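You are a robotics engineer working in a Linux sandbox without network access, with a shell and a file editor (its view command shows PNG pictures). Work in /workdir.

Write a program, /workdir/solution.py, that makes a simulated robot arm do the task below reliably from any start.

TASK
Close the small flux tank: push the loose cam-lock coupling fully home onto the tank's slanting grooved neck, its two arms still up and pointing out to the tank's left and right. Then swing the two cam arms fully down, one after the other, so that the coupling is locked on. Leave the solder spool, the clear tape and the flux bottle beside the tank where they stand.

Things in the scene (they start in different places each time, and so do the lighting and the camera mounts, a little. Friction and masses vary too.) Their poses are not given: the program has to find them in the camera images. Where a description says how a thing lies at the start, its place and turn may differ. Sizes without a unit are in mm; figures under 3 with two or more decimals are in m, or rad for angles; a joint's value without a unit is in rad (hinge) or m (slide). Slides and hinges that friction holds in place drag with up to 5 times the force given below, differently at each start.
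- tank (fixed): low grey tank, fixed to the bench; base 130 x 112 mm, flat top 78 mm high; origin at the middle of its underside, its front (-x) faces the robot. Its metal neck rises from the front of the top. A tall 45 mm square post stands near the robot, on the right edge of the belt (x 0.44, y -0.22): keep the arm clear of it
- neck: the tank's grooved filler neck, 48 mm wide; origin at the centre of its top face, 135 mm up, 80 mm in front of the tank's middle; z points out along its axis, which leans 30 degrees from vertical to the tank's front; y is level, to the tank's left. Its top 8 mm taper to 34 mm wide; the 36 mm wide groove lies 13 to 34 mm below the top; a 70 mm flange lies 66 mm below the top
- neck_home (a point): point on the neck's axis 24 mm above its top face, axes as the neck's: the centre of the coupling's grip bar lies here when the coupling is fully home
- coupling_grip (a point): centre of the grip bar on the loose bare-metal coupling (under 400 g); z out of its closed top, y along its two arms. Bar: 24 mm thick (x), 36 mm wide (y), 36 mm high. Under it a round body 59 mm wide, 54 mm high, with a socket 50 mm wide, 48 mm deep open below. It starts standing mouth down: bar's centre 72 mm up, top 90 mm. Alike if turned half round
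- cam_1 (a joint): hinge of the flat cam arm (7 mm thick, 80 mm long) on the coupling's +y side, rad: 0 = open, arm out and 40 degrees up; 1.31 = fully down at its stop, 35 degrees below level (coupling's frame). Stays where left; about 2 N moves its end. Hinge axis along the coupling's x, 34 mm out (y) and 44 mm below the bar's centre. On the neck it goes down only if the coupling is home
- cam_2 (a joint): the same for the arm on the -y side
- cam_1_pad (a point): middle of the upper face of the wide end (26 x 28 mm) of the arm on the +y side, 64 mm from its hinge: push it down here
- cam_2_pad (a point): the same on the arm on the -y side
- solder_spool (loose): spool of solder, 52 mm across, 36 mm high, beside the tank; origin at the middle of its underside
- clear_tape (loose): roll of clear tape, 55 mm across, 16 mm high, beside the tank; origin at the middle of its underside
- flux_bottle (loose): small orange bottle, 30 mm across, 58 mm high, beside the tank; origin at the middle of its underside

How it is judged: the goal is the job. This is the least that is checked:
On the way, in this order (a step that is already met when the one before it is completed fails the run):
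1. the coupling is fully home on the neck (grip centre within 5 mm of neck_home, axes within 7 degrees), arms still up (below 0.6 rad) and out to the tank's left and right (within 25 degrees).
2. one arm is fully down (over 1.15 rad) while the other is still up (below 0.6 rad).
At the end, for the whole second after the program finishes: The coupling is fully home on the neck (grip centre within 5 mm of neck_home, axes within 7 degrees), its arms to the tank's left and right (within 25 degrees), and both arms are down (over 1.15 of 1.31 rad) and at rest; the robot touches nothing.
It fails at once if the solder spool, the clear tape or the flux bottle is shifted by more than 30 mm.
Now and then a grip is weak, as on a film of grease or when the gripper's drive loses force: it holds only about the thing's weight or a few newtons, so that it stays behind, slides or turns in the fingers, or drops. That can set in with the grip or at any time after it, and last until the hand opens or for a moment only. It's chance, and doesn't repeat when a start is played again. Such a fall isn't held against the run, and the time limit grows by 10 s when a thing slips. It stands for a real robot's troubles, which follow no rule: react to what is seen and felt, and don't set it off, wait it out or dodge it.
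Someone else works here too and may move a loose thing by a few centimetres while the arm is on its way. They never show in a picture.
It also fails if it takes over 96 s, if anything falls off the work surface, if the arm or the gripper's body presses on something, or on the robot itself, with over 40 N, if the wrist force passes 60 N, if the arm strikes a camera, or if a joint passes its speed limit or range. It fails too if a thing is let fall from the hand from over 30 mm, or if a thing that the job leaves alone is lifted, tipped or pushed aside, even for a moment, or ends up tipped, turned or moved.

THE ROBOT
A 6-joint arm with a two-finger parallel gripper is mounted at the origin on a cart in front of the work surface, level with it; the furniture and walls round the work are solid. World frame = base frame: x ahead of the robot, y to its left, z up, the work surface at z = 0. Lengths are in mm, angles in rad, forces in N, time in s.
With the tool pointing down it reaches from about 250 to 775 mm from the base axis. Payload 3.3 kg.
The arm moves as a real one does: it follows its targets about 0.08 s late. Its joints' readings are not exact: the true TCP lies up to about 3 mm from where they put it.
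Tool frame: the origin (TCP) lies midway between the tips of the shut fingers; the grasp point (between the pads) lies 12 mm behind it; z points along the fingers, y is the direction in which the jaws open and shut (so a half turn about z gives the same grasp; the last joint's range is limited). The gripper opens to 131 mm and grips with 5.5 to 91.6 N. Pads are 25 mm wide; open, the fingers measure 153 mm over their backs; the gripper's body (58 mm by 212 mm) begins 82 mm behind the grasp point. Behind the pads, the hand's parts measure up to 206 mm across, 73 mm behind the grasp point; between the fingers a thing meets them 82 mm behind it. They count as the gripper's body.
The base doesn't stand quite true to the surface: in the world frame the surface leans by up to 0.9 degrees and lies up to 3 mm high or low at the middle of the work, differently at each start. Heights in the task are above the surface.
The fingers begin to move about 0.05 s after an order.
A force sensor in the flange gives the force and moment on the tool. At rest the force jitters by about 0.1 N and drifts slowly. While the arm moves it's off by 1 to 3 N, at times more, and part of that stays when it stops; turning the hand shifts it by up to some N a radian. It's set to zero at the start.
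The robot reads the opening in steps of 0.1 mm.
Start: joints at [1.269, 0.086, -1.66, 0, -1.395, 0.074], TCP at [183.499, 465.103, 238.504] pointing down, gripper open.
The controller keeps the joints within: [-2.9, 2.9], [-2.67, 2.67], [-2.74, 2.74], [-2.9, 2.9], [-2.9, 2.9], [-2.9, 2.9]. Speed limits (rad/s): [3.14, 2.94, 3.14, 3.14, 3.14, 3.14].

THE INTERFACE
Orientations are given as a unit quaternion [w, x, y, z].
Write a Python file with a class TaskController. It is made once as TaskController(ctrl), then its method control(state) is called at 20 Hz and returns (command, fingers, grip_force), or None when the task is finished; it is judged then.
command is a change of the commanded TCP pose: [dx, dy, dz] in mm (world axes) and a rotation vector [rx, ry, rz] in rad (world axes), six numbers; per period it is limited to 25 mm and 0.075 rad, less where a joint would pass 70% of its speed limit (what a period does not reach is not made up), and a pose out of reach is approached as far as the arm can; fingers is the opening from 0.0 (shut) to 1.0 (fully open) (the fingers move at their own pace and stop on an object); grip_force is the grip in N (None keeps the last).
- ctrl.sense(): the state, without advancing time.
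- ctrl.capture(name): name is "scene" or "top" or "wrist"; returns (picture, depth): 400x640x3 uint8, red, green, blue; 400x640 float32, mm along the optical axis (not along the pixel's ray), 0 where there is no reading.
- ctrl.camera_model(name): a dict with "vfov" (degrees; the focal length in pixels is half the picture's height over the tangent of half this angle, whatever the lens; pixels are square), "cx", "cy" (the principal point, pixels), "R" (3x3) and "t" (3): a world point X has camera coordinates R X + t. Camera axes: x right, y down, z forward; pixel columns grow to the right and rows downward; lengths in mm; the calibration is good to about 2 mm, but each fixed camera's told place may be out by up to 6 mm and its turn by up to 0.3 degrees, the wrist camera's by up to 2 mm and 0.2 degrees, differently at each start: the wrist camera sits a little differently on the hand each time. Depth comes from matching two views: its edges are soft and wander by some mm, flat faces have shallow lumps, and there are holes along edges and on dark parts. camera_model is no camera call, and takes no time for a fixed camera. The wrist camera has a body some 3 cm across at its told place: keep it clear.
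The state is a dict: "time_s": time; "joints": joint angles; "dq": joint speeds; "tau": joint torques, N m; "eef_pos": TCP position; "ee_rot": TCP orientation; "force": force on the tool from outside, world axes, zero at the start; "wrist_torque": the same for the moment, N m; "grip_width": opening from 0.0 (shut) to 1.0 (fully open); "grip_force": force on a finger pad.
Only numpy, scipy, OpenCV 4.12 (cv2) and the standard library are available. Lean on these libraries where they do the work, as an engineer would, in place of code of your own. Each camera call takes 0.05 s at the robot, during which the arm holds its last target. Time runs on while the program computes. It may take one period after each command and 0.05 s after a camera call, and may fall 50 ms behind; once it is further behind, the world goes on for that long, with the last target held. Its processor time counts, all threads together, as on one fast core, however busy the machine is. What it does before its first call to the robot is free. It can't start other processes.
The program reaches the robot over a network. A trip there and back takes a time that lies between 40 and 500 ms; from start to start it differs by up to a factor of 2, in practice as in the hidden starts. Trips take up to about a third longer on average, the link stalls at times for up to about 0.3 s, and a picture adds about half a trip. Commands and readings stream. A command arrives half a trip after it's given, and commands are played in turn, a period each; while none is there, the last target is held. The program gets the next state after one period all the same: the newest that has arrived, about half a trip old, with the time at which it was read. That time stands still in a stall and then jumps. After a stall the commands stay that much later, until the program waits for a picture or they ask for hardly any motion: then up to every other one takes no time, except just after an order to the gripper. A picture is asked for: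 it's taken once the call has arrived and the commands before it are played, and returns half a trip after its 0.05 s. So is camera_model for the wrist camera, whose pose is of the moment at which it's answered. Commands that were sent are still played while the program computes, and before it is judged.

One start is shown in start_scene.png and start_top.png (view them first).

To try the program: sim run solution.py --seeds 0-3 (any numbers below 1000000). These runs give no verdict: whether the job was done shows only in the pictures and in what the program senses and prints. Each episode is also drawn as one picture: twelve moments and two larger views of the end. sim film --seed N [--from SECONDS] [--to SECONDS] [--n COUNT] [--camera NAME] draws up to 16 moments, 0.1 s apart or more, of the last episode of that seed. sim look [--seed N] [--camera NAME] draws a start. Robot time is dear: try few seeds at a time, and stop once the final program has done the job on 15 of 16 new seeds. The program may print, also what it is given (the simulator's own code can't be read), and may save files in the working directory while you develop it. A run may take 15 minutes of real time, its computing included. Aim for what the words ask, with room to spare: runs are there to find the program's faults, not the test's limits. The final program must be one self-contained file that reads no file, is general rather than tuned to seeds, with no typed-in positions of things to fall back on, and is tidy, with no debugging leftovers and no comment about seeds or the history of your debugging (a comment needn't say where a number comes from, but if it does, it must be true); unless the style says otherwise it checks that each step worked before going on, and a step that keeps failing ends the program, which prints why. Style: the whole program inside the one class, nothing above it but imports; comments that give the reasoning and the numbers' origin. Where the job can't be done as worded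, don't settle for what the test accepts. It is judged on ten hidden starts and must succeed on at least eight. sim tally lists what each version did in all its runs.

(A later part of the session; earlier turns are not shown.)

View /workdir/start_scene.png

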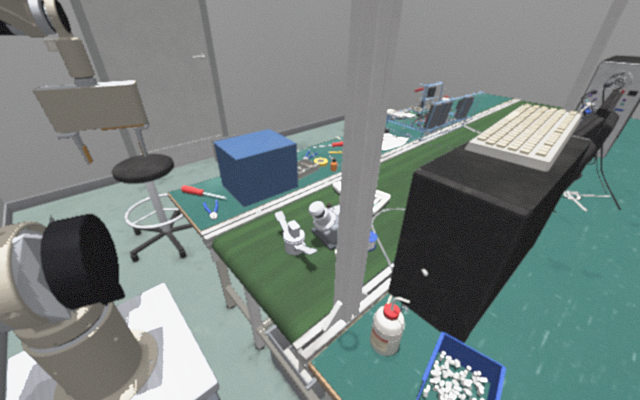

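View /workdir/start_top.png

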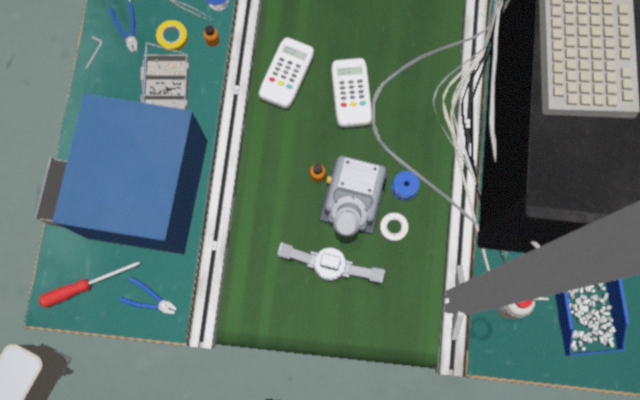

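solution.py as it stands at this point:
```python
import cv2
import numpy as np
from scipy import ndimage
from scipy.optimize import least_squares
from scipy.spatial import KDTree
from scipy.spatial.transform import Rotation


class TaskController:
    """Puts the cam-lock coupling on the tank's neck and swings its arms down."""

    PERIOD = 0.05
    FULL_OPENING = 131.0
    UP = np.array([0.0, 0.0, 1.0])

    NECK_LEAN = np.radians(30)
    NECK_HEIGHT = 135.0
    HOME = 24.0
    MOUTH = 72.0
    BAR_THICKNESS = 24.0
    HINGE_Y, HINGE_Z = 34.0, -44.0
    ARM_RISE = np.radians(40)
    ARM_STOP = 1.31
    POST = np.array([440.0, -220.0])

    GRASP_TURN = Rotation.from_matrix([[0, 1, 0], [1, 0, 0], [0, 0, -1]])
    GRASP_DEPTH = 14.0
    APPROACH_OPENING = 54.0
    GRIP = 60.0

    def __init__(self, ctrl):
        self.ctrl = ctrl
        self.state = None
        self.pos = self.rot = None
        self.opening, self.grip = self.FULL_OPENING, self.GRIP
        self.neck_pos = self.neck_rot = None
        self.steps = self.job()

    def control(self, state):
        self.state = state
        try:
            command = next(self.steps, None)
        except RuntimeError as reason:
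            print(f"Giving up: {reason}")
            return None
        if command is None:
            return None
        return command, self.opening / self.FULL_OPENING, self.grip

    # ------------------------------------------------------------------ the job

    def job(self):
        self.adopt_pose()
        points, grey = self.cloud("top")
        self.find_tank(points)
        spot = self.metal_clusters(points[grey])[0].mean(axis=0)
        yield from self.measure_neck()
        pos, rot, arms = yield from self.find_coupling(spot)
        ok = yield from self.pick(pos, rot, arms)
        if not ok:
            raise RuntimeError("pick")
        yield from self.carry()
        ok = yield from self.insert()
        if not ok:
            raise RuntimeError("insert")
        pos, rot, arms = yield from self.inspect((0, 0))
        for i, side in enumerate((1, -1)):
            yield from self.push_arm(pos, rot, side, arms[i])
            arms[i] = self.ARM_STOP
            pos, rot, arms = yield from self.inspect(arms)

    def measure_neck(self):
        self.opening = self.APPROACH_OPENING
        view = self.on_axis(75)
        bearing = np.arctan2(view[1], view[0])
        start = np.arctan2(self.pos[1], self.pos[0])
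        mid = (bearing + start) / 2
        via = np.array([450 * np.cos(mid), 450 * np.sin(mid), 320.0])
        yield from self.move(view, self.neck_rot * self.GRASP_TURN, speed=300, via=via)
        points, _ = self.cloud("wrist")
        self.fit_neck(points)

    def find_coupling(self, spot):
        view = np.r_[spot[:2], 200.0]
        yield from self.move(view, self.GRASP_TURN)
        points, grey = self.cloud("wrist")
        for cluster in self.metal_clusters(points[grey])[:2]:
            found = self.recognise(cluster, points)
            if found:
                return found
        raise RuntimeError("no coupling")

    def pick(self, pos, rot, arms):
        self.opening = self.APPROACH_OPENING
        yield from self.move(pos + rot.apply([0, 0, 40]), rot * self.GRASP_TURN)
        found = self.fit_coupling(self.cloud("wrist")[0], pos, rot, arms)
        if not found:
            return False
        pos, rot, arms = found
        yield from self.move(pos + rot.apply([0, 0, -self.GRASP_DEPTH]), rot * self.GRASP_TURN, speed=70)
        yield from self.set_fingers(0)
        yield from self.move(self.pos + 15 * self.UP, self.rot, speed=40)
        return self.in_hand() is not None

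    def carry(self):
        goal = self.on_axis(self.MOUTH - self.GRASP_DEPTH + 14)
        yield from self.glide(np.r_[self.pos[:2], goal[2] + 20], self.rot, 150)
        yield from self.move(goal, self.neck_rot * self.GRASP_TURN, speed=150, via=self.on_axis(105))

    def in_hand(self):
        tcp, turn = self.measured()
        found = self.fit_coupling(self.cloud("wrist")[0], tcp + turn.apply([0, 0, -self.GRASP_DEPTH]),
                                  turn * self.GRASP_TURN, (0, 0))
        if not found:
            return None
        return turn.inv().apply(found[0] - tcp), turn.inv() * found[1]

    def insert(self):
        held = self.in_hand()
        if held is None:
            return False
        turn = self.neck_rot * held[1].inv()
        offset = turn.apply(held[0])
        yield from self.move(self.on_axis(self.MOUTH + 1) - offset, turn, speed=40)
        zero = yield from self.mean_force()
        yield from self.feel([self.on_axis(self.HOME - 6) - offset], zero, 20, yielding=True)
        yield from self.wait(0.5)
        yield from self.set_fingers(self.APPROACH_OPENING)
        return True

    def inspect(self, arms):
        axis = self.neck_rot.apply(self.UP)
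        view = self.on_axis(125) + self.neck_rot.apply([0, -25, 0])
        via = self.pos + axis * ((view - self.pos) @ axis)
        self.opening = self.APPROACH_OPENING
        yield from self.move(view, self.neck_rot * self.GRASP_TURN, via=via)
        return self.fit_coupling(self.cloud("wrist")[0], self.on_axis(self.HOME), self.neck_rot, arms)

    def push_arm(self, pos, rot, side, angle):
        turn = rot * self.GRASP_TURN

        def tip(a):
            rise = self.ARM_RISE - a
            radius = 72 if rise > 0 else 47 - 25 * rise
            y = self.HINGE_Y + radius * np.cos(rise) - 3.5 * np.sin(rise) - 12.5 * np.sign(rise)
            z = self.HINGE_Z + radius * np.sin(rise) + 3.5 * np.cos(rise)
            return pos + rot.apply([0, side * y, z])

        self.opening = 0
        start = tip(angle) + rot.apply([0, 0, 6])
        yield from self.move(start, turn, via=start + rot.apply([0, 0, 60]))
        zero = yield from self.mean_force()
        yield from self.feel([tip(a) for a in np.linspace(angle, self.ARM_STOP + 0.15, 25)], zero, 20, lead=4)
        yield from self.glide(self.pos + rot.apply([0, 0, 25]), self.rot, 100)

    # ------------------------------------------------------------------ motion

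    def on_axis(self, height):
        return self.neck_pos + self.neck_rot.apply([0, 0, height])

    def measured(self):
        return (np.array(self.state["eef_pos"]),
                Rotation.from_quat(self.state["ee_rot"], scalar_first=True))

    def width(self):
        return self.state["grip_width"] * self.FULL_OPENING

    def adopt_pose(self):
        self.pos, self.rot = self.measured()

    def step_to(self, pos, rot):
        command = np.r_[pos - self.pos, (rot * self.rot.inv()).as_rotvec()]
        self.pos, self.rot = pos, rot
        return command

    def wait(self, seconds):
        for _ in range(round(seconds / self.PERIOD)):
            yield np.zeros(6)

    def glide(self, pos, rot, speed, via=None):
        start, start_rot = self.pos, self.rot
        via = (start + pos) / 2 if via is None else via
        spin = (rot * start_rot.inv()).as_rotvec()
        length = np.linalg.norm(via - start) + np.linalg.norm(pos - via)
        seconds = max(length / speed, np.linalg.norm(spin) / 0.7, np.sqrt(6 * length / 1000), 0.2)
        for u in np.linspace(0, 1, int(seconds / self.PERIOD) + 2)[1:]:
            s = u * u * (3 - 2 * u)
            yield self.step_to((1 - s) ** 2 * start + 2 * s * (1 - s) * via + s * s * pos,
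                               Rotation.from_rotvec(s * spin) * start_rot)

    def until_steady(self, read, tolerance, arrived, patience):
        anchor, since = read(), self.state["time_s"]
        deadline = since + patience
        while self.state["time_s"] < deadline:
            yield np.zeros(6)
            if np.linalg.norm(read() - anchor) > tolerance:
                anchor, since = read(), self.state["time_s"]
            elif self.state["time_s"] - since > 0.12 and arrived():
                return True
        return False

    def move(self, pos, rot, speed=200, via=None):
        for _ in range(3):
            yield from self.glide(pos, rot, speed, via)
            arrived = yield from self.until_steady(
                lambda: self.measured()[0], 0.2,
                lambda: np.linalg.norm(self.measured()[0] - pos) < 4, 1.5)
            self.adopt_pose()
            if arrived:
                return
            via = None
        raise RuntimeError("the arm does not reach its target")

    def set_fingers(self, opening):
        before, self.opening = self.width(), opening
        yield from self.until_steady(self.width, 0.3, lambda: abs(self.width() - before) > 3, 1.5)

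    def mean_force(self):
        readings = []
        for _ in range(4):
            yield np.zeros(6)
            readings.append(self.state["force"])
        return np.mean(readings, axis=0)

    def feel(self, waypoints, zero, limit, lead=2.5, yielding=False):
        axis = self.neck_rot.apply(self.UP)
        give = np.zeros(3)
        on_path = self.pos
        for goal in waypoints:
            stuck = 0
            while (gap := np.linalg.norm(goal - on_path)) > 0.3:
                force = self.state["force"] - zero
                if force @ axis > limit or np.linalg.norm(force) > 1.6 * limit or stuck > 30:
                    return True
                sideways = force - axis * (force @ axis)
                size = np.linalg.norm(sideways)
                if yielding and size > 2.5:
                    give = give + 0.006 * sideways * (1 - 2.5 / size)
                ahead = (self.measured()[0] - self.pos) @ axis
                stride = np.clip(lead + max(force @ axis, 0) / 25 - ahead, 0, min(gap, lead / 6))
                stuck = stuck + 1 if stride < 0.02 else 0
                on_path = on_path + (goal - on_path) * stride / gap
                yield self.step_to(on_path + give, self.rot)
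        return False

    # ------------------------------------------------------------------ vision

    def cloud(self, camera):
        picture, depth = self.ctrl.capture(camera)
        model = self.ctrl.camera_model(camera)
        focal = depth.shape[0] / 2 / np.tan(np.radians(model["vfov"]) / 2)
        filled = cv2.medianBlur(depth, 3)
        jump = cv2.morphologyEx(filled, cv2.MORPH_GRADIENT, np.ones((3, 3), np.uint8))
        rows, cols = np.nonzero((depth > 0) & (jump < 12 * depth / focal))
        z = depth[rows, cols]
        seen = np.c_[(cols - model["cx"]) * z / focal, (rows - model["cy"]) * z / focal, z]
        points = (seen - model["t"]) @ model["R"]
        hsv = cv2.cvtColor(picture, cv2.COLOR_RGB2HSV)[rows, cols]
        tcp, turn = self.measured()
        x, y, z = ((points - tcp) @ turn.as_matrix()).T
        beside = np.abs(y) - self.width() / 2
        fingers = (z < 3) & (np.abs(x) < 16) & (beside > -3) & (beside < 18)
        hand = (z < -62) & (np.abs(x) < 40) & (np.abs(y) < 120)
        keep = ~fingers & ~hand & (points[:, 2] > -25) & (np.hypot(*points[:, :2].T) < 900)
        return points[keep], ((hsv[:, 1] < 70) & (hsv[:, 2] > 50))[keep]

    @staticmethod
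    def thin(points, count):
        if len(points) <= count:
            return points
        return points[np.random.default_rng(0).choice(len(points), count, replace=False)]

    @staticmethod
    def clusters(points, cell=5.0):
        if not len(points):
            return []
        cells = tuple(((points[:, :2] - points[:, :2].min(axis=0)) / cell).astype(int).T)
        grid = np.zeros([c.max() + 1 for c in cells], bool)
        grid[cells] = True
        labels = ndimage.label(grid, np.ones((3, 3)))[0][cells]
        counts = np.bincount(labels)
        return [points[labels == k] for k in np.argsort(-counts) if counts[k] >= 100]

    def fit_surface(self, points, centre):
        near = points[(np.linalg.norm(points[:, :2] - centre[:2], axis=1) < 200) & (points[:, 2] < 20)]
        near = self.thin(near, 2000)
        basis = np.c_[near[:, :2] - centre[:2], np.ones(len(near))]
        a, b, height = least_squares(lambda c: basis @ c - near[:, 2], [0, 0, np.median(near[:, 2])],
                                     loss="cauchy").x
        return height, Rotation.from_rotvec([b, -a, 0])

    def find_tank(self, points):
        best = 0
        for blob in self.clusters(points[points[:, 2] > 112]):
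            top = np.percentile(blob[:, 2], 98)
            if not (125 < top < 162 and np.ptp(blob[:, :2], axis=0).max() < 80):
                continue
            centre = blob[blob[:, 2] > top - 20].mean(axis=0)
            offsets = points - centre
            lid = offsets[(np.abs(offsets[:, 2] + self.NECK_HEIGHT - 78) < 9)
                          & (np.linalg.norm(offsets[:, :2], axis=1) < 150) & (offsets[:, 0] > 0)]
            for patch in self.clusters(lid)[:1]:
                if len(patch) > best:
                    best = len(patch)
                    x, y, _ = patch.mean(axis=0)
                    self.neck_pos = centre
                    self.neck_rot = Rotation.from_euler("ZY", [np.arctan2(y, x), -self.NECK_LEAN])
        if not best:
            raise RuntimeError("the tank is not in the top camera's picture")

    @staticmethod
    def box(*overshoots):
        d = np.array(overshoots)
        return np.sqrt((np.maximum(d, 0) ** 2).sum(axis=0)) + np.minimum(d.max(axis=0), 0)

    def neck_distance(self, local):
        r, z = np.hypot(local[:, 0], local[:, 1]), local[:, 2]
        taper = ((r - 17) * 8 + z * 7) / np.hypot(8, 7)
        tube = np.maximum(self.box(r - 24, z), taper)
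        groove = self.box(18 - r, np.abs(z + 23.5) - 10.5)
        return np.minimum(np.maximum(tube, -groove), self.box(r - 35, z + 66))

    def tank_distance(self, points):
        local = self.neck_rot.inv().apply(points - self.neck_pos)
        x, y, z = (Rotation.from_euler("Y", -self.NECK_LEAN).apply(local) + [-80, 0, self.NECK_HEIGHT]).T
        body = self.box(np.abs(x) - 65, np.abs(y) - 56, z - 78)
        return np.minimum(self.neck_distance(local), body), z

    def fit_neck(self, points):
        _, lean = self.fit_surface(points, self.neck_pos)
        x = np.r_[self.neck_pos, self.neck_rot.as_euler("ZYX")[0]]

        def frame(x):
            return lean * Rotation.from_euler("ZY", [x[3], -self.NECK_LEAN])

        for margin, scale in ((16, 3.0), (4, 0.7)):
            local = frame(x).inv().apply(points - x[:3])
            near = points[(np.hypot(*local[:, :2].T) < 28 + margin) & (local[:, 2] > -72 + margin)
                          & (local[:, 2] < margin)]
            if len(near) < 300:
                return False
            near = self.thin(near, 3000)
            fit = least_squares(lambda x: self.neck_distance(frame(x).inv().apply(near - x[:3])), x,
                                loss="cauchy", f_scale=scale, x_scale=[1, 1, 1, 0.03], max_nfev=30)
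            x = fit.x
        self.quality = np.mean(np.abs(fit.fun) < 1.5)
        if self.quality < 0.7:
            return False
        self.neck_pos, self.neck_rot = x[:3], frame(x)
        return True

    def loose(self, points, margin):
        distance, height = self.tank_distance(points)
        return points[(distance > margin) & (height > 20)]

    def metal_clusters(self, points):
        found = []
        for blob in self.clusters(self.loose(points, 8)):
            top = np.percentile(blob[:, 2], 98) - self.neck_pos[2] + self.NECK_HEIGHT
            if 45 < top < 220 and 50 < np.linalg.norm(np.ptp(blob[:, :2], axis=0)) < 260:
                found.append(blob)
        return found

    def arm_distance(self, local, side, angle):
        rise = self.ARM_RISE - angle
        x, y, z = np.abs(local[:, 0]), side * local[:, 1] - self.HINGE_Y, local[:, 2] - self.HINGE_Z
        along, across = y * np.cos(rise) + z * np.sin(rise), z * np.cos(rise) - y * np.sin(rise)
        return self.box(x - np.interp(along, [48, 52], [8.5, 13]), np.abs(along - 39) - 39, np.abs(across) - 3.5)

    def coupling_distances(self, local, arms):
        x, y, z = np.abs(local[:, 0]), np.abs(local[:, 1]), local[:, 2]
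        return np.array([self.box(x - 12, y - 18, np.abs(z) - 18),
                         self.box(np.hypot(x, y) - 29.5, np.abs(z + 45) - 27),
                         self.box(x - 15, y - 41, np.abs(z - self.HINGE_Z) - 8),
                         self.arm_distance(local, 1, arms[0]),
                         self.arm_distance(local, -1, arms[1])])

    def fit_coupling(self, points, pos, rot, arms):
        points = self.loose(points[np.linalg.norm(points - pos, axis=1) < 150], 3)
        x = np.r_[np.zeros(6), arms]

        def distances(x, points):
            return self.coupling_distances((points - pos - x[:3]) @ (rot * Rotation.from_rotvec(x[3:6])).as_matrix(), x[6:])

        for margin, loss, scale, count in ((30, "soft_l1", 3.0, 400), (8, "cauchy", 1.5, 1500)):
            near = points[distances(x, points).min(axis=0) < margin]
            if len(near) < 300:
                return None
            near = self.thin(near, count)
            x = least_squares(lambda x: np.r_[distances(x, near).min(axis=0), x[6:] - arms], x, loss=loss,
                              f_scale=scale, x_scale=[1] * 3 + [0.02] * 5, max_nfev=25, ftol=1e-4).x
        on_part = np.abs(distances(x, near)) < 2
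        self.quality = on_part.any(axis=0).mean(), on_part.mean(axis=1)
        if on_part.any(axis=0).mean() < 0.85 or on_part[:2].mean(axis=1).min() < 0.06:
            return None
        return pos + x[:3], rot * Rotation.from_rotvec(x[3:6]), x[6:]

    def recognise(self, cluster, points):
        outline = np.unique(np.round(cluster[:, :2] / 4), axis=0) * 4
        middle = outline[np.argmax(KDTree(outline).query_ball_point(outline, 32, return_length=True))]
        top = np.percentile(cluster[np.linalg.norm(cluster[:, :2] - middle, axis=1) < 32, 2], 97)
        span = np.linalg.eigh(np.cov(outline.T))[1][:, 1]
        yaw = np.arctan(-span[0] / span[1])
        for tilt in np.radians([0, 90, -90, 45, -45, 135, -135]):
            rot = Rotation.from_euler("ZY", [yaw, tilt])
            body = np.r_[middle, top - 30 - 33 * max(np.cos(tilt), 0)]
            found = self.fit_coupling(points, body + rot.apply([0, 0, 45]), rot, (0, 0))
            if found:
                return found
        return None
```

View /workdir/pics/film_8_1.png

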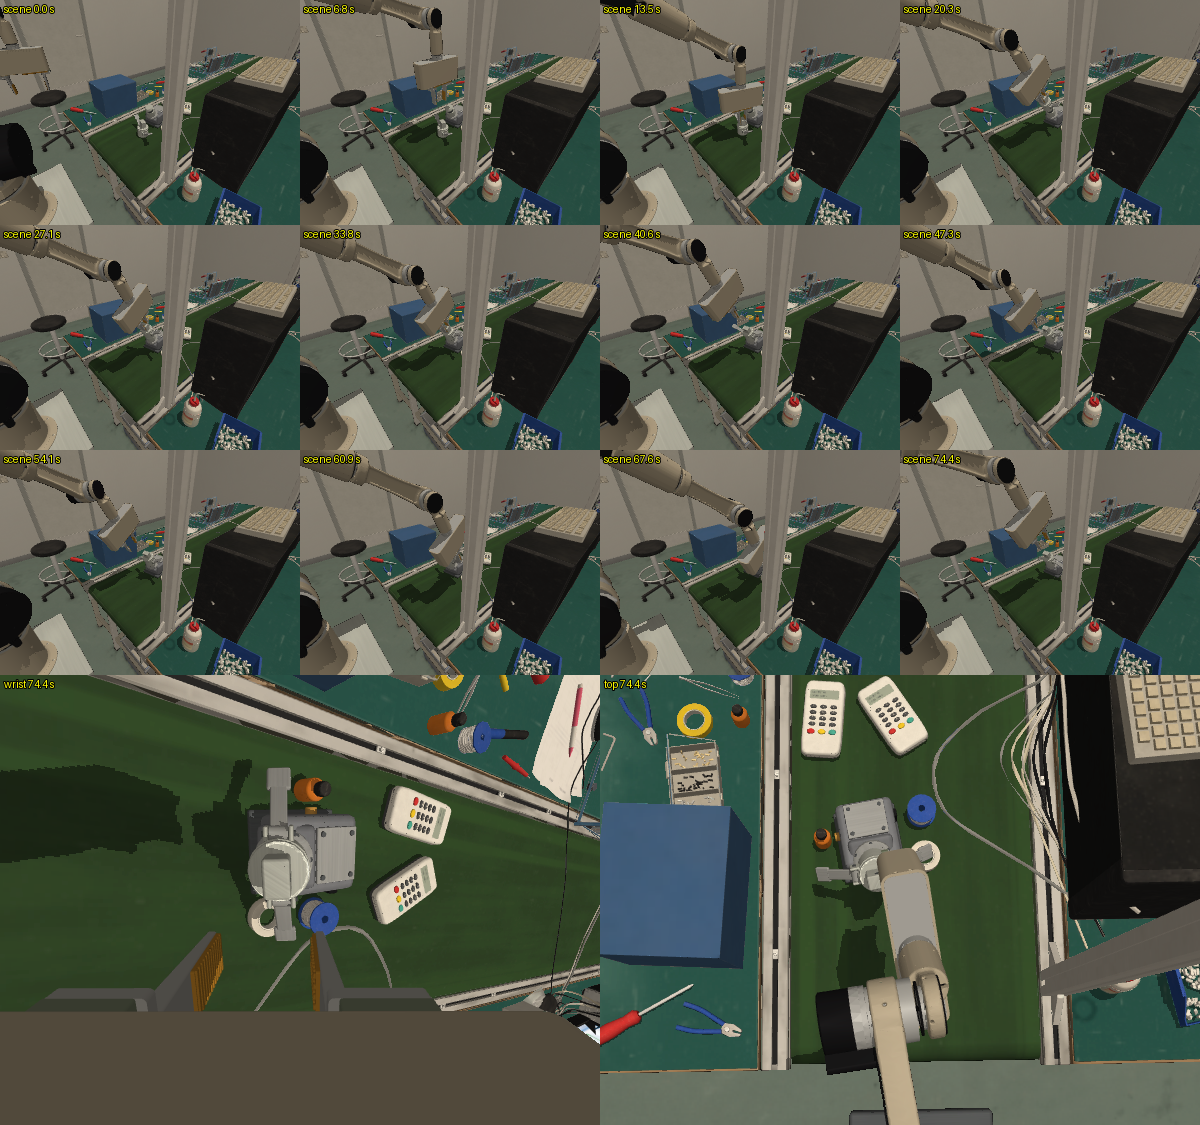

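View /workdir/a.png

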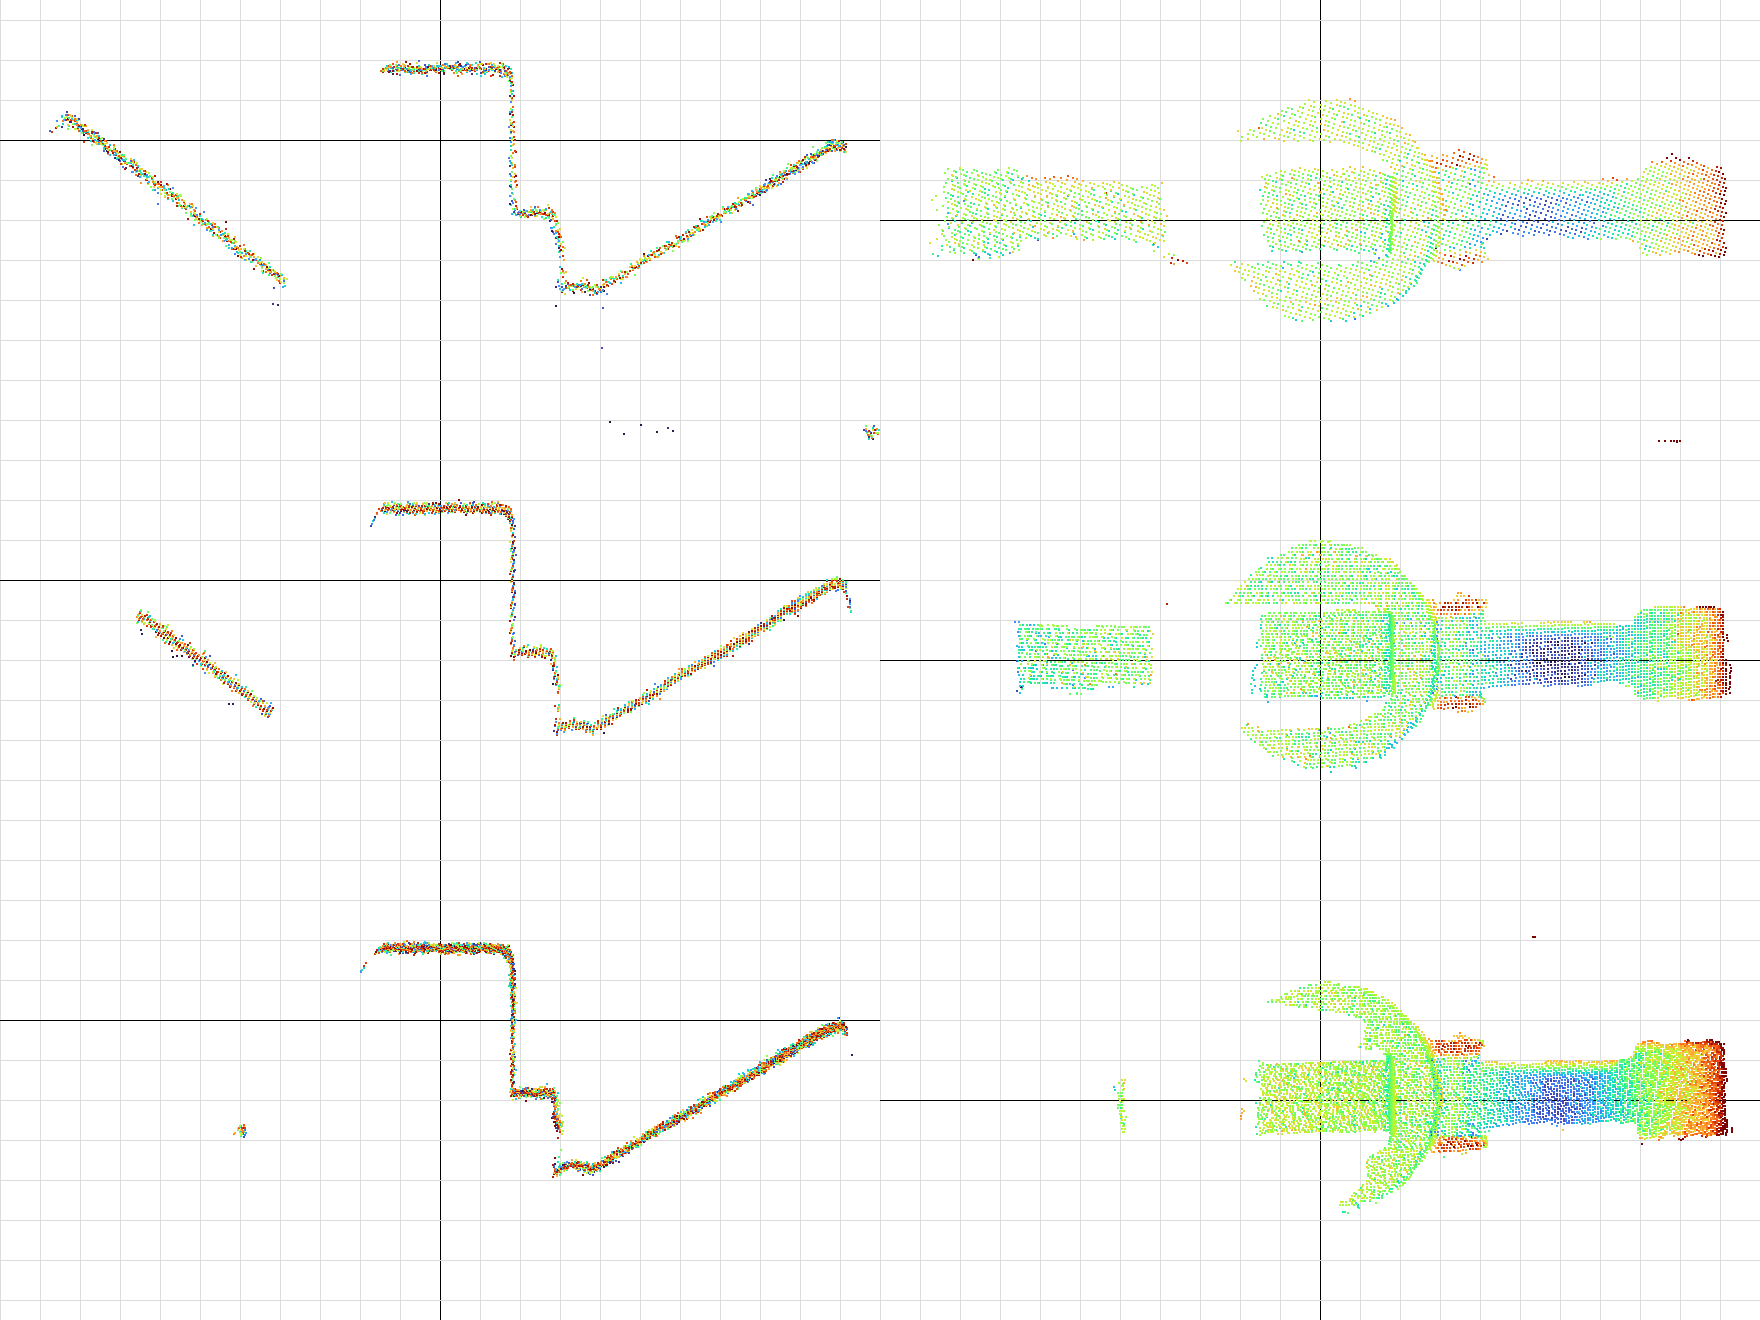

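```bash
cd /workdir; python3 - <<'E'
s=open('solution.py').read()
a=s.index("    def job(self)"); b=s.index("    # ------------------------------------------------------------------ motion")
s=s[:a]+'''    def job(self):
        self.pos, self.rot = self.measured()
        spot = self.survey()
        yield from self.measure_neck()
        coupling = yield from self.find_coupling(spot)
        for _ in range(5):
            pos, rot, arms = coupling
            if (yield from self.pick(pos, rot, arms)) and (yield from self.carry()):
                yield from self.insert()
            yield from self.let_go()
            coupling = None
            if np.linalg.norm(self.pos - self.neck_pos) < 45:
                coupling = yield from self.inspect(arms)
            coupling = coupling or (yield from self.find_coupling(self.pos))
            if self.is_home(*coupling[:2]):
                yield from self.lock(*coupling)
                return
        raise RuntimeError("the coupling is not home on the neck after five tries")

    def survey(self):
        for _ in range(3):
            points, grey = self.cloud("top")
            if self.find_tank(points):
                for cluster in self.metal_clusters(points[grey]):
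                    if np.median(cluster[:, 2]) < 90:
                        return cluster.mean(axis=0)
        raise RuntimeError("the top camera does not show both the tank and the coupling")

    def measure_neck(self):
        self.opening = self.APPROACH_OPENING
        via = np.r_[(self.pos[:2] + self.neck_pos[:2]) / 2, 320.0]
        for height in (75, 60, 90):
            yield from self.move(self.on_axis(height), self.neck_rot * self.GRASP_TURN, 300, via)
            if self.fit_neck(self.cloud("wrist")[0]):
                return
            via = None
        raise RuntimeError("the neck's shape does not fit the wrist camera's picture")

    def find_coupling(self, spot):
        for height in (215.0, 300.0, 380.0):
            via = np.r_[self.pos[:2], height]
            yield from self.move(np.r_[spot[0], spot[1] - 25, height], self.GRASP_TURN, via=via)
            points, grey = self.cloud("wrist")
            for cluster in self.metal_clusters(points[grey])[:2]:
                coupling = self.recognise(cluster, points)
                if coupling:
                    return coupling
        raise RuntimeError("the coupling is nowhere to be seen")

    def pick(self, pos, rot, arms):
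        self.opening, self.grip = self.APPROACH_OPENING, self.GRIP
        yield from self.move(pos + rot.apply([0, 0, 40]), rot * self.GRASP_TURN, via=pos + rot.apply([0, 0, 110]))
        coupling = self.fit_coupling(self.cloud("wrist")[0], pos, rot, arms)
        if not coupling or np.linalg.norm(coupling[0] - pos) > 8:
            return False
        pos, rot, _ = coupling
        yield from self.move(pos + rot.apply([0, 0, -self.GRASP_DEPTH]), rot * self.GRASP_TURN, 60,
                             via=pos + rot.apply([0, 0, 25]))
        yield from self.set_fingers(0)
        return self.holding()

    def holding(self):
        return abs(self.width() - self.BAR_THICKNESS) < 6

    def carry(self):
        local = self.neck_rot.inv().apply(self.pos - self.neck_pos)
        if np.hypot(*local[:2]) < 12 and local[2] < self.MOUTH - self.GRASP_DEPTH - 8:
            return True
        yield from self.move(self.pos + 15 * self.UP, self.rot, 40)
        held = self.in_hand()
        if not held or held[0][2] > 6 - self.GRASP_DEPTH or (held[1] * self.GRASP_TURN).magnitude() > 0.15:
            return False
        goal = self.on_axis(self.MOUTH - self.GRASP_DEPTH + 14)
        yield from self.glide(np.r_[self.pos[:2], max(self.pos[2], goal[2] + 20)], self.rot, 130)
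        if self.holding():
            yield from self.move(goal, self.neck_rot * self.GRASP_TURN, 130, via=self.on_axis(105))
        return self.holding()

    def in_hand(self):
        tcp, turn = self.measured()
        coupling = self.holding() and self.fit_coupling(
            self.cloud("wrist")[0], tcp + turn.apply([0, 0, -self.GRASP_DEPTH]), turn * self.GRASP_TURN, (0, 0))
        if not coupling:
            return None
        return turn.inv().apply(coupling[0] - tcp), turn.inv() * coupling[1]

    def insert(self):
        held = self.in_hand()
        if not held:
            return
        turn = self.neck_rot * held[1].inv()
        offset = turn.apply(held[0])
        axis = self.neck_rot.apply(self.UP)
        height = min(self.MOUTH + 3, (self.pos + self.rot.apply(held[0]) - self.neck_pos) @ axis)
        yield from self.move(self.on_axis(height) - offset, turn, 20)
        zero = yield from self.mean_force()
        self.grip = self.LIGHT_GRIP
        legs = ((self.MOUTH - 12, 9), (self.HOME + 3, 18), (self.HOME - 3, 3))
        yield from self.feel([(self.on_axis(h) - offset, speed) for h, speed in legs if h < height], axis, zero, 8,
                             yielding=True)

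    def let_go(self):
        if self.opening == 0:
            yield from self.set_fingers(self.APPROACH_OPENING)

    def inspect(self, arms):
        axis = self.neck_rot.apply(self.UP)
        view = self.on_axis(125) + self.neck_rot.apply([0, -25, 0])
        via = self.pos + axis * ((view - self.pos) @ axis)
        self.opening = self.APPROACH_OPENING
        yield from self.move(view, self.clear_of_post(view, self.neck_rot * self.GRASP_TURN), via=via)
        for _ in range(2):
            coupling = self.fit_coupling(self.cloud("wrist")[0], self.on_axis(self.HOME), self.neck_rot, arms)
            if coupling:
                return coupling
        return None

    def is_home(self, pos, rot, twist=12):
        error = np.degrees((self.neck_rot.inv() * rot).as_rotvec())
        return (np.linalg.norm(pos - self.on_axis(self.HOME)) < 4 and np.hypot(*error[:2]) < 5
                and abs(error[2]) < twist)

    def lock(self, pos, rot, arms):
        for _ in range(5):
            which = int(arms[0] > self.ARM_DOWN)
            yield from self.push_arm(pos, rot, (1, -1)[which], arms[which])
            arms[which] = self.ARM_STOP
            coupling = yield from self.inspect(arms)
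            if not coupling:
                raise RuntimeError("the coupling is no longer seen on the neck")
            pos, rot, arms = coupling
            if min(arms) > self.ARM_DOWN:
                if not self.is_home(pos, rot, twist=22):
                    raise RuntimeError("both arms are down, but the coupling does not look home")
                print("The coupling is home and both arms are down.")
                return
        raise RuntimeError(f"the arms stay at {arms[0]:.2f} and {arms[1]:.2f} rad")

    def push_arm(self, pos, rot, side, angle):
        def tip(angle):
            rise = self.ARM_RISE - angle
            y = self.HINGE_Y + 72 * np.cos(max(rise, 0)) - 12.5 + 8 * max(-rise, 0)
            edge = y + 12.5 * np.sign(rise) - self.HINGE_Y
            return pos + rot.apply([0, side * y, self.HINGE_Z + edge * np.tan(rise) + 3.5 / np.cos(rise)])

        axis = rot.apply(self.UP)
        start, stop = tip(angle) + 6 * axis, tip(self.ARM_STOP)
        self.opening, self.grip = 0, self.GRIP
        yield from self.move(start, self.clear_of_post(stop + 110 * axis, rot * self.GRASP_TURN), 150,
                             via=start + 70 * axis)
        zero = yield from self.mean_force()
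        swing = [(tip(a), 28) for a in np.linspace(angle, self.ARM_STOP, 15)]
        if not (yield from self.feel(swing, axis, zero, 22)):
            yield from self.feel([(stop - 12 * axis, 5)], axis, self.state["force"], 5)
        yield from self.glide(self.pos + 30 * axis, self.rot, 100)

    def clear_of_post(self, tcp, turn):
        hand = np.array([[0, y, z] for y in (-85, 0, 85) for z in (-100, -190)] + [[0, 0, -270], [0, 0, -370]])
        for swing in np.radians(np.arange(0, 46, 5)):
            swung = Rotation.from_euler("Z", -swing) * turn
            if np.linalg.norm((tcp + swung.apply(hand))[:, :2] - self.POST, axis=1).min() > 105:
                break
        return swung

'''+s[b:]
s=s.replace('''    def adopt_pose(self):
        self.pos, self.rot = self.measured()

''','')
s=s.replace('''            self.adopt_pose()
            if arrived:
                return
''','''            if arrived:
                return
            self.pos, self.rot = self.measured()
''')
a=s.index("    def feel(self"); b=s.index("    # ------------------------------------------------------------------ vision")
s=s[:a]+'''    def feel(self, legs, axis, zero, limit, yielding=False):
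        give, on_path = np.zeros(3), self.pos
        across = np.eye(3) - np.outer(axis, axis)
        for goal, speed in legs:
            while (gap := np.linalg.norm(goal - on_path)) > 0.4 * speed * self.PERIOD:
                force = self.state["force"] - zero
                if force @ axis > limit or np.linalg.norm(force) > 30:
                    yield self.step_to(self.pos + axis * ((self.measured()[0] - self.pos) @ axis), self.rot)
                    return True
                if yielding:
                    sideways = across @ force
                    if np.linalg.norm(sideways) > 2.5:
                        give = give + 0.008 * sideways
                    else:
                        give = give + 0.03 * across @ (goal - self.measured()[0])
                on_path = on_path + (goal - on_path) * speed * self.PERIOD / gap
                yield self.step_to(on_path + give, self.rot)
        return False

'''+s[b:]
s=s.replace('''        if not best:
            raise RuntimeError("the tank is not in the top camera's picture")
''','''        return best > 0
''')
s=s.replace("    GRIP = 60.0\n","    GRIP = 60.0\n    LIGHT_GRIP = 15.0\n").replace("    ARM_STOP = 1.31\n","    ARM_STOP = 1.31\n    ARM_DOWN = 1.24\n")
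s=s.replace("def arm_distance(self, local, side, angle)","def arm_distance(self, local, side, angle, thickness)").replace("np.abs(along - 39) - 39, np.abs(across) - 3.5)","np.abs(along - 39) - 39,\n                        np.abs(across - 3.5 + thickness / 2) - thickness / 2)")
s=s.replace("def coupling_distances(self, local, arms)","def coupling_distances(self, local, arms, thickness)").replace("1, arms[0])","1, arms[0], thickness)").replace("-1, arms[1])","-1, arms[1], thickness)")
s=s.replace("np.abs(z - self.HINGE_Z) - 8)","np.abs(z - self.HINGE_Z) - np.interp(x, [8, 11], [7.5, 11]))")
s=s.replace('''        def distances(x, points):
            return self.coupling_distances((points - pos - x[:3]) @ (rot * Rotation.from_rotvec(x[3:6])).as_matrix(), x[6:])
''','''        def distances(x, points, thickness=7.0):
            local = (points - pos - x[:3]) @ (rot * Rotation.from_rotvec(x[3:6])).as_matrix()
            return self.coupling_distances(local, x[6:], thickness)
''')
s=s.replace('''for margin, loss, scale, count in ((30, "soft_l1", 3.0, 400), (8, "cauchy", 1.5, 1500)):''','''for margin, loss, scale, count, thickness in ((30, "soft_l1", 3.0, 400, 0.0), (8, "cauchy", 1.5, 1500, 7.0)):''').replace("distances(x, near).min(axis=0), x[6:]","distances(x, near, thickness).min(axis=0), x[6:]")
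open('solution.py','w').write(s)
E
cat > mk.sh <<'E'
(cat solution.py devtail.py; echo "_wrap('fit_coupling')") > dev.py
E
sh mk.sh; sim run dev.py --seeds 2-7
```

```text
seed 2: stopped at 96.01 s: out of time (96.01 s, 0.52 s of it while the program computed)
  peaks (forces smoothed over 0.04 s; joint_speed as a share of its limit): {'wrist_N': 30.81, 'joint_speed': 0.43}; upsets: ['coupling was moved 19 mm at 7.7 s']
  printed:
    0.0 find_tank True ([574.53  95.94 137.15], R[-18.97 -30.     0.  ])
    3.2 fit_neck True ([562.4   91.64 132.24], R[-19.02 -29.76   1.17])0.97
    6.1 fit_coupling ([428.31 155.86  70.02], R[-0.72 -0.07  0.89], [0.07 0.1 ]) (0.99, [0.22 0.28 0.08 0.26 0.22])
    6.1 find_coupling ([428.31 155.86  70.02], R[-0.72 -0.07  0.89], [0.07 0.1 ]) 
    8.6 fit_coupling ([443.9  145.87  70.33], R[-0.95 -0.07  0.92], [0.07 0.11]) (1.00, [0.3  0.3  0.08 0.29 0.09])
    8.6 pick False 
    11.0 fit_coupling ([444.57 146.84  70.03], R[ 0.34 -0.15  0.98], [0.07 0.1 ]) (0.99, [0.2  0.29 0.07 0.25 0.23])
    11.0 find_coupling ([444.57 146.84  70.03], R[ 0.34 -0.15  0.98], [0.07 0.1 ]) 
    13.5 fit_coupling ([444.26 146.67  71.78], R[-1.25 -0.3   0.88], [0.07 0.11]) (0.99, [0.27 0.31 0.06 0.29 0.11])
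    16.6 pick True 
    17.8 fit_coupling ([445.36 145.81  86.3 ], R[-0.49 -0.31  1.06], [0.07 0.1 ]) (0.99, [0.32 0.26 0.08 0.37 0.01])
    17.8 in_hand ([ -1.15   0.94 -12.57], R[  89.23   -0.07 -179.91]) (23.78, 59.97)
    21.7 fit_coupling ([522.49 102.75 207.06], R[-18.53 -29.94   1.13], [0.08 0.09]) (1.00, [0.32 0.28 0.09 0.37 0.01])
    21.7 in_hand ([ -1.18   0.59 -12.72], R[  89.52    0.14 -179.88]) (23.66, 59.97)
    29.0 feel True ([ -1.18   0.76 -12.41], [-3.73 -1.26 11.24])
    29.0 insert None 
    31.9 fit_coupling ([549.56  95.91 151.77], R[-19.76 -30.08   1.73], [0.07 0.11]) (0.99, [0.21 0.26 0.07 0.27 0.23])
    31.9 inspect [0.07 0.11] ([-2.06  0.34 -0.33], R[-0.63 -0.34  0.2 ])
seed 3: stopped at 96.01 s: out of time (96.01 s, 0.49 s of it while the program computed)
  peaks (forces smoothed over 0.04 s; joint_speed as a share of its limit): {'wrist_N': 22.65, 'joint_speed': 0.37}; upsets: ['coupling was moved 25 mm at 2.0 s']
  printed:
    0.0 find_tank True ([621.55 -18.97 131.06], R[ -3.18 -30.     0.  ])
    3.5 fit_neck True ([611.8  -16.79 132.77], R[ -2.26 -30.62   0.7 ])0.97
    6.1 fit_coupling ([459.08  46.84  68.96], R[-35.27  -0.77   0.97], [0.   0.19]) (0.99, [0.19 0.27 0.08 0.26 0.24])
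    6.1 find_coupling ([459.08  46.84  68.96], R[-35.27  -0.77   0.97], [0.   0.19]) 
    8.8 fit_coupling ([459.78  45.17  69.04], R[-34.33  -0.62   1.16], [0.01 0.18]) (1.00, [0.28 0.32 0.06 0.28 0.11])
    11.6 pick True 
    12.6 fit_coupling ([459.93  44.95  84.76], R[-34.33  -0.77   1.19], [0.01 0.18]) (0.99, [0.33 0.26 0.09 0.37 0.01])
    12.6 in_hand ([ -0.55   0.13 -13.68], R[ 90.03   0.09 179.9 ]) (23.78, 59.89)
    16.4 fit_coupling ([568.78 -16.7  207.13], R[ -1.87 -30.66   0.61], [0.01 0.16]) (1.00, [0.33 0.26 0.08 0.38 0.01])
    16.4 in_hand ([ -0.4    0.54 -13.63], R[  89.64    0.05 -179.92]) (23.78, 59.89)
    23.5 feel True ([ -0.     0.39 -13.76], [-3.97  0.11 10.8 ])
    23.5 insert None 
    25.6 fit_coupling ([599.1  -15.98 153.13], R[ -1.2  -30.64   0.3 ], [0.   0.18]) (0.99, [0.21 0.27 0.08 0.27 0.23])
    25.6 inspect [0.   0.18] ([-0.58  0.6   0.  ], R[ 0.91 -0.02  0.13])
seed 4: stopped at 96.01 s: out of time (96.01 s, 0.44 s of it while the program computed)
  peaks (forces smoothed over 0.04 s; joint_speed as a share of its limit): {'wrist_N': 21.65, 'joint_speed': 0.5}
  printed:
    0.0 find_tank True ([541.49 157.18 129.23], R[-19.05 -30.    -0.  ])
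    3.0 fit_neck True ([539.97 156.8  134.42], R[-19.05 -29.32   0.27])0.97
    5.9 fit_coupling ([444.95 152.79  73.03], R[-7.75  0.13  0.02], [0.14 0.19]) (0.99, [0.19 0.27 0.09 0.26 0.23])
    5.9 find_coupling ([444.95 152.79  73.03], R[-7.75  0.13  0.02], [0.14 0.19]) 
    8.2 fit_coupling ([446.03 152.14  74.21], R[-7.01  0.48  0.25], [0.15 0.19]) (0.99, [0.26 0.31 0.07 0.3  0.1 ])
    10.9 pick True 
    11.9 fit_coupling ([446.69 152.17  90.07], R[-6.58 -0.03  0.08], [0.14 0.  ]) (1.00, [0.32 0.25 0.09 0.4  0.  ])
    11.9 in_hand ([ -0.36   0.25 -13.69], R[ 89.59   0.41 179.7 ]) (23.78, 59.94)
    15.7 fit_coupling ([500.58 169.86 210.08], R[-18.4  -29.57  -0.13], [0.15 0.  ]) (1.00, [0.34 0.25 0.09 0.39 0.  ])
    15.7 in_hand ([ -0.74   0.04 -13.5 ], R[ 89.39   0.22 179.83]) (23.66, 59.94)
    22.6 feel True ([  0.01   0.85 -13.4 ], [-3.79 -0.97  9.69])
    22.6 insert None 
    25.2 fit_coupling ([528.07 161.39 154.39], R[-20.39 -29.6    0.95], [0.14 0.19]) (0.99, [0.22 0.25 0.09 0.27 0.23])
    25.2 inspect [0.14 0.19] ([-1.34  0.56 -0.34], R[-1.16 -0.3   0.03])
seed 5: stopped at 96.01 s: out of time (96.01 s, 0.51 s of it while the program computed)
  peaks (forces smoothed over 0.04 s; joint_speed as a share of its limit): {'wrist_N': 22.9, 'joint_speed': 0.37}
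  printed:
    0.0 find_tank True ([589.97  92.75 130.38], R[-10.04 -30.    -0.  ])
    3.3 fit_neck True ([585.56  94.08 131.78], R[-12.45 -29.61   1.4 ])0.97
    6.3 fit_coupling ([493.15 -18.53  67.96], R[-37.13   0.96   0.96], [0.12 0.05]) (0.98, [0.21 0.27 0.08 0.25 0.23])
    6.3 find_coupling ([493.15 -18.53  67.96], R[-37.13   0.96   0.96], [0.12 0.05]) 
    9.2 fit_coupling ([493.11 -19.65  68.32], R[-35.54   0.59   1.05], [0.12 0.05]) (0.99, [0.28 0.32 0.06 0.29 0.11])
    12.0 pick True 
    13.0 fit_coupling ([494.15 -20.23  85.16], R[-35.58   0.41   1.05], [0.12 0.  ]) (1.00, [0.33 0.24 0.1  0.41 0.  ])
    13.0 in_hand ([ -0.33   0.83 -14.61], R[ 90.06   0.08 179.89]) (23.78, 59.90)
    16.9 fit_coupling ([544.44 101.58 208.74], R[-11.92 -29.55   1.06], [0.11 0.  ]) (1.00, [0.34 0.23 0.1  0.4  0.  ])
    16.9 in_hand ([ -0.28   1.08 -14.59], R[ 89.56  -0.12 179.81]) (23.78, 59.90)
    23.8 feel True ([ -0.18   0.5  -14.33], [-6.36 -1.33 11.48])
    23.8 insert None 
    26.0 fit_coupling ([572.94  96.68 151.87], R[-12.69 -30.02   1.47], [0.11 0.05]) (0.99, [0.23 0.24 0.08 0.26 0.24])
    26.0 inspect [0.11 0.05] ([-1.28  0.41 -0.17], R[-0.2  -0.42 -0.06])
seed 6: stopped at 106.01 s: out of time (106.01 s, 0.43 s of it while the program computed)
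  peaks (forces smoothed over 0.04 s; joint_speed as a share of its limit): {'wrist_N': 24.29, 'joint_speed': 0.37}
  printed:
    0.0 find_tank True ([614.79  36.72 137.05], R[ -8.5 -30.    0. ])
    3.9 fit_neck True ([606.51  36.68 137.58], R[ -8.97 -29.07   0.4 ])0.97
    7.2 fit_coupling ([515.94 140.34  77.06], R[-2.3   0.61  0.55], [0.13 0.02]) (0.99, [0.2  0.28 0.09 0.27 0.23])
    7.2 find_coupling ([515.94 140.34  77.06], R[-2.3   0.61  0.55], [0.13 0.02]) 
    9.7 fit_coupling ([516.94 140.38  78.26], R[-1.87  0.39  0.62], [0.13 0.02]) (1.00, [0.27 0.3  0.06 0.3  0.12])
    13.0 pick True 
    14.1 fit_coupling ([518.24 140.36  88.33], R[-1.26  0.26  0.53], [0.13 0.01]) (0.99, [0.31 0.27 0.09 0.37 0.02])
    14.1 in_hand ([-0.41  0.98 -8.03], R[ 89.39   0.05 179.78]) (23.78, 60.00)
    18.6 fit_coupling ([569.2   41.87 209.5 ], R[ -9.12 -28.83   0.4 ], [0.13 0.01]) (1.00, [0.3  0.27 0.09 0.38 0.02])
    18.6 in_hand ([-0.51  1.   -8.22], R[ 90.11  -0.31 179.85]) (23.66, 60.00)
    26.0 feel True ([-0.71  0.55 -8.45], [-3.6  -0.4   9.61])
    26.0 insert None 
    28.6 fit_coupling ([593.96  39.54 157.71], R[ -9.97 -29.56   0.88], [0.12 0.02]) (0.99, [0.21 0.27 0.09 0.27 0.23])
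    28.6 inspect [0.12 0.02] ([-1.45  1.03 -0.17], R[-0.87 -0.5  -0.01])
seed 7: stopped at 96.01 s: out of time (96.01 s, 0.36 s of it while the program computed)
  peaks (forces smoothed over 0.04 s; joint_speed as a share of its limit): {'wrist_N': 27.78, 'joint_speed': 0.38}
  printed:
    0.0 find_tank True ([508.83  57.36 137.84], R[-12.46 -30.    -0.  ])
    3.0 fit_neck True ([499.33  56.58 133.23], R[-14.16 -30.1    1.11])0.98
    5.5 fit_coupling ([433.28 149.39  72.16], R[ 5.04 -0.47  1.  ], [0.05 0.03]) (0.98, [0.21 0.26 0.08 0.26 0.23])
    5.5 find_coupling ([433.28 149.39  72.16], R[ 5.04 -0.47  1.  ], [0.05 0.03]) 
    7.6 fit_coupling ([433.78 148.85  72.59], R[ 5.14 -0.61  1.09], [0.05 0.03]) (0.99, [0.27 0.32 0.06 0.29 0.1 ])
    10.3 pick True 
    11.3 fit_coupling ([433.83 148.93  88.79], R[ 4.63 -0.44  1.03], [0.05 0.04]) (0.99, [0.32 0.26 0.08 0.38 0.  ])
    11.3 in_hand ([ -0.15  -0.42 -14.05], R[ 90.5   -0.26 179.83]) (23.78, 60.00)
    15.3 fit_coupling ([456.42  65.74 208.38], R[-13.63 -30.21   0.72], [0.05 0.05]) (0.99, [0.34 0.24 0.09 0.39 0.  ])
    15.3 in_hand ([  0.03  -0.32 -14.74], R[ 89.53   0.12 179.83]) (23.66, 60.00)
    22.4 feel True ([  0.42   0.03 -14.21], [-4.36 -0.78 11.31])
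    22.4 insert None 
    24.6 fit_coupling ([486.39  59.83 153.07], R[-13.92 -30.26   1.18], [0.05 0.03]) (0.99, [0.21 0.27 0.08 0.27 0.22])
    24.6 inspect [0.05 0.03] ([-1.6   0.45 -0.15], R[ 0.21 -0.16  0.19])
seed 2 drawn, picture: /workdir/pics/film_14_2.png
seed 3 drawn, picture: /workdir/pics/film_14_3.png
seed 4 drawn, picture: /workdir/pics/film_14_4.png
seed 5 drawn, picture: /workdir/pics/film_14_5.png
seed 6 drawn, picture: /workdir/pics/film_14_6.png
seed 7 drawn, picture: /workdir/pics/film_14_7.png
6 run
```

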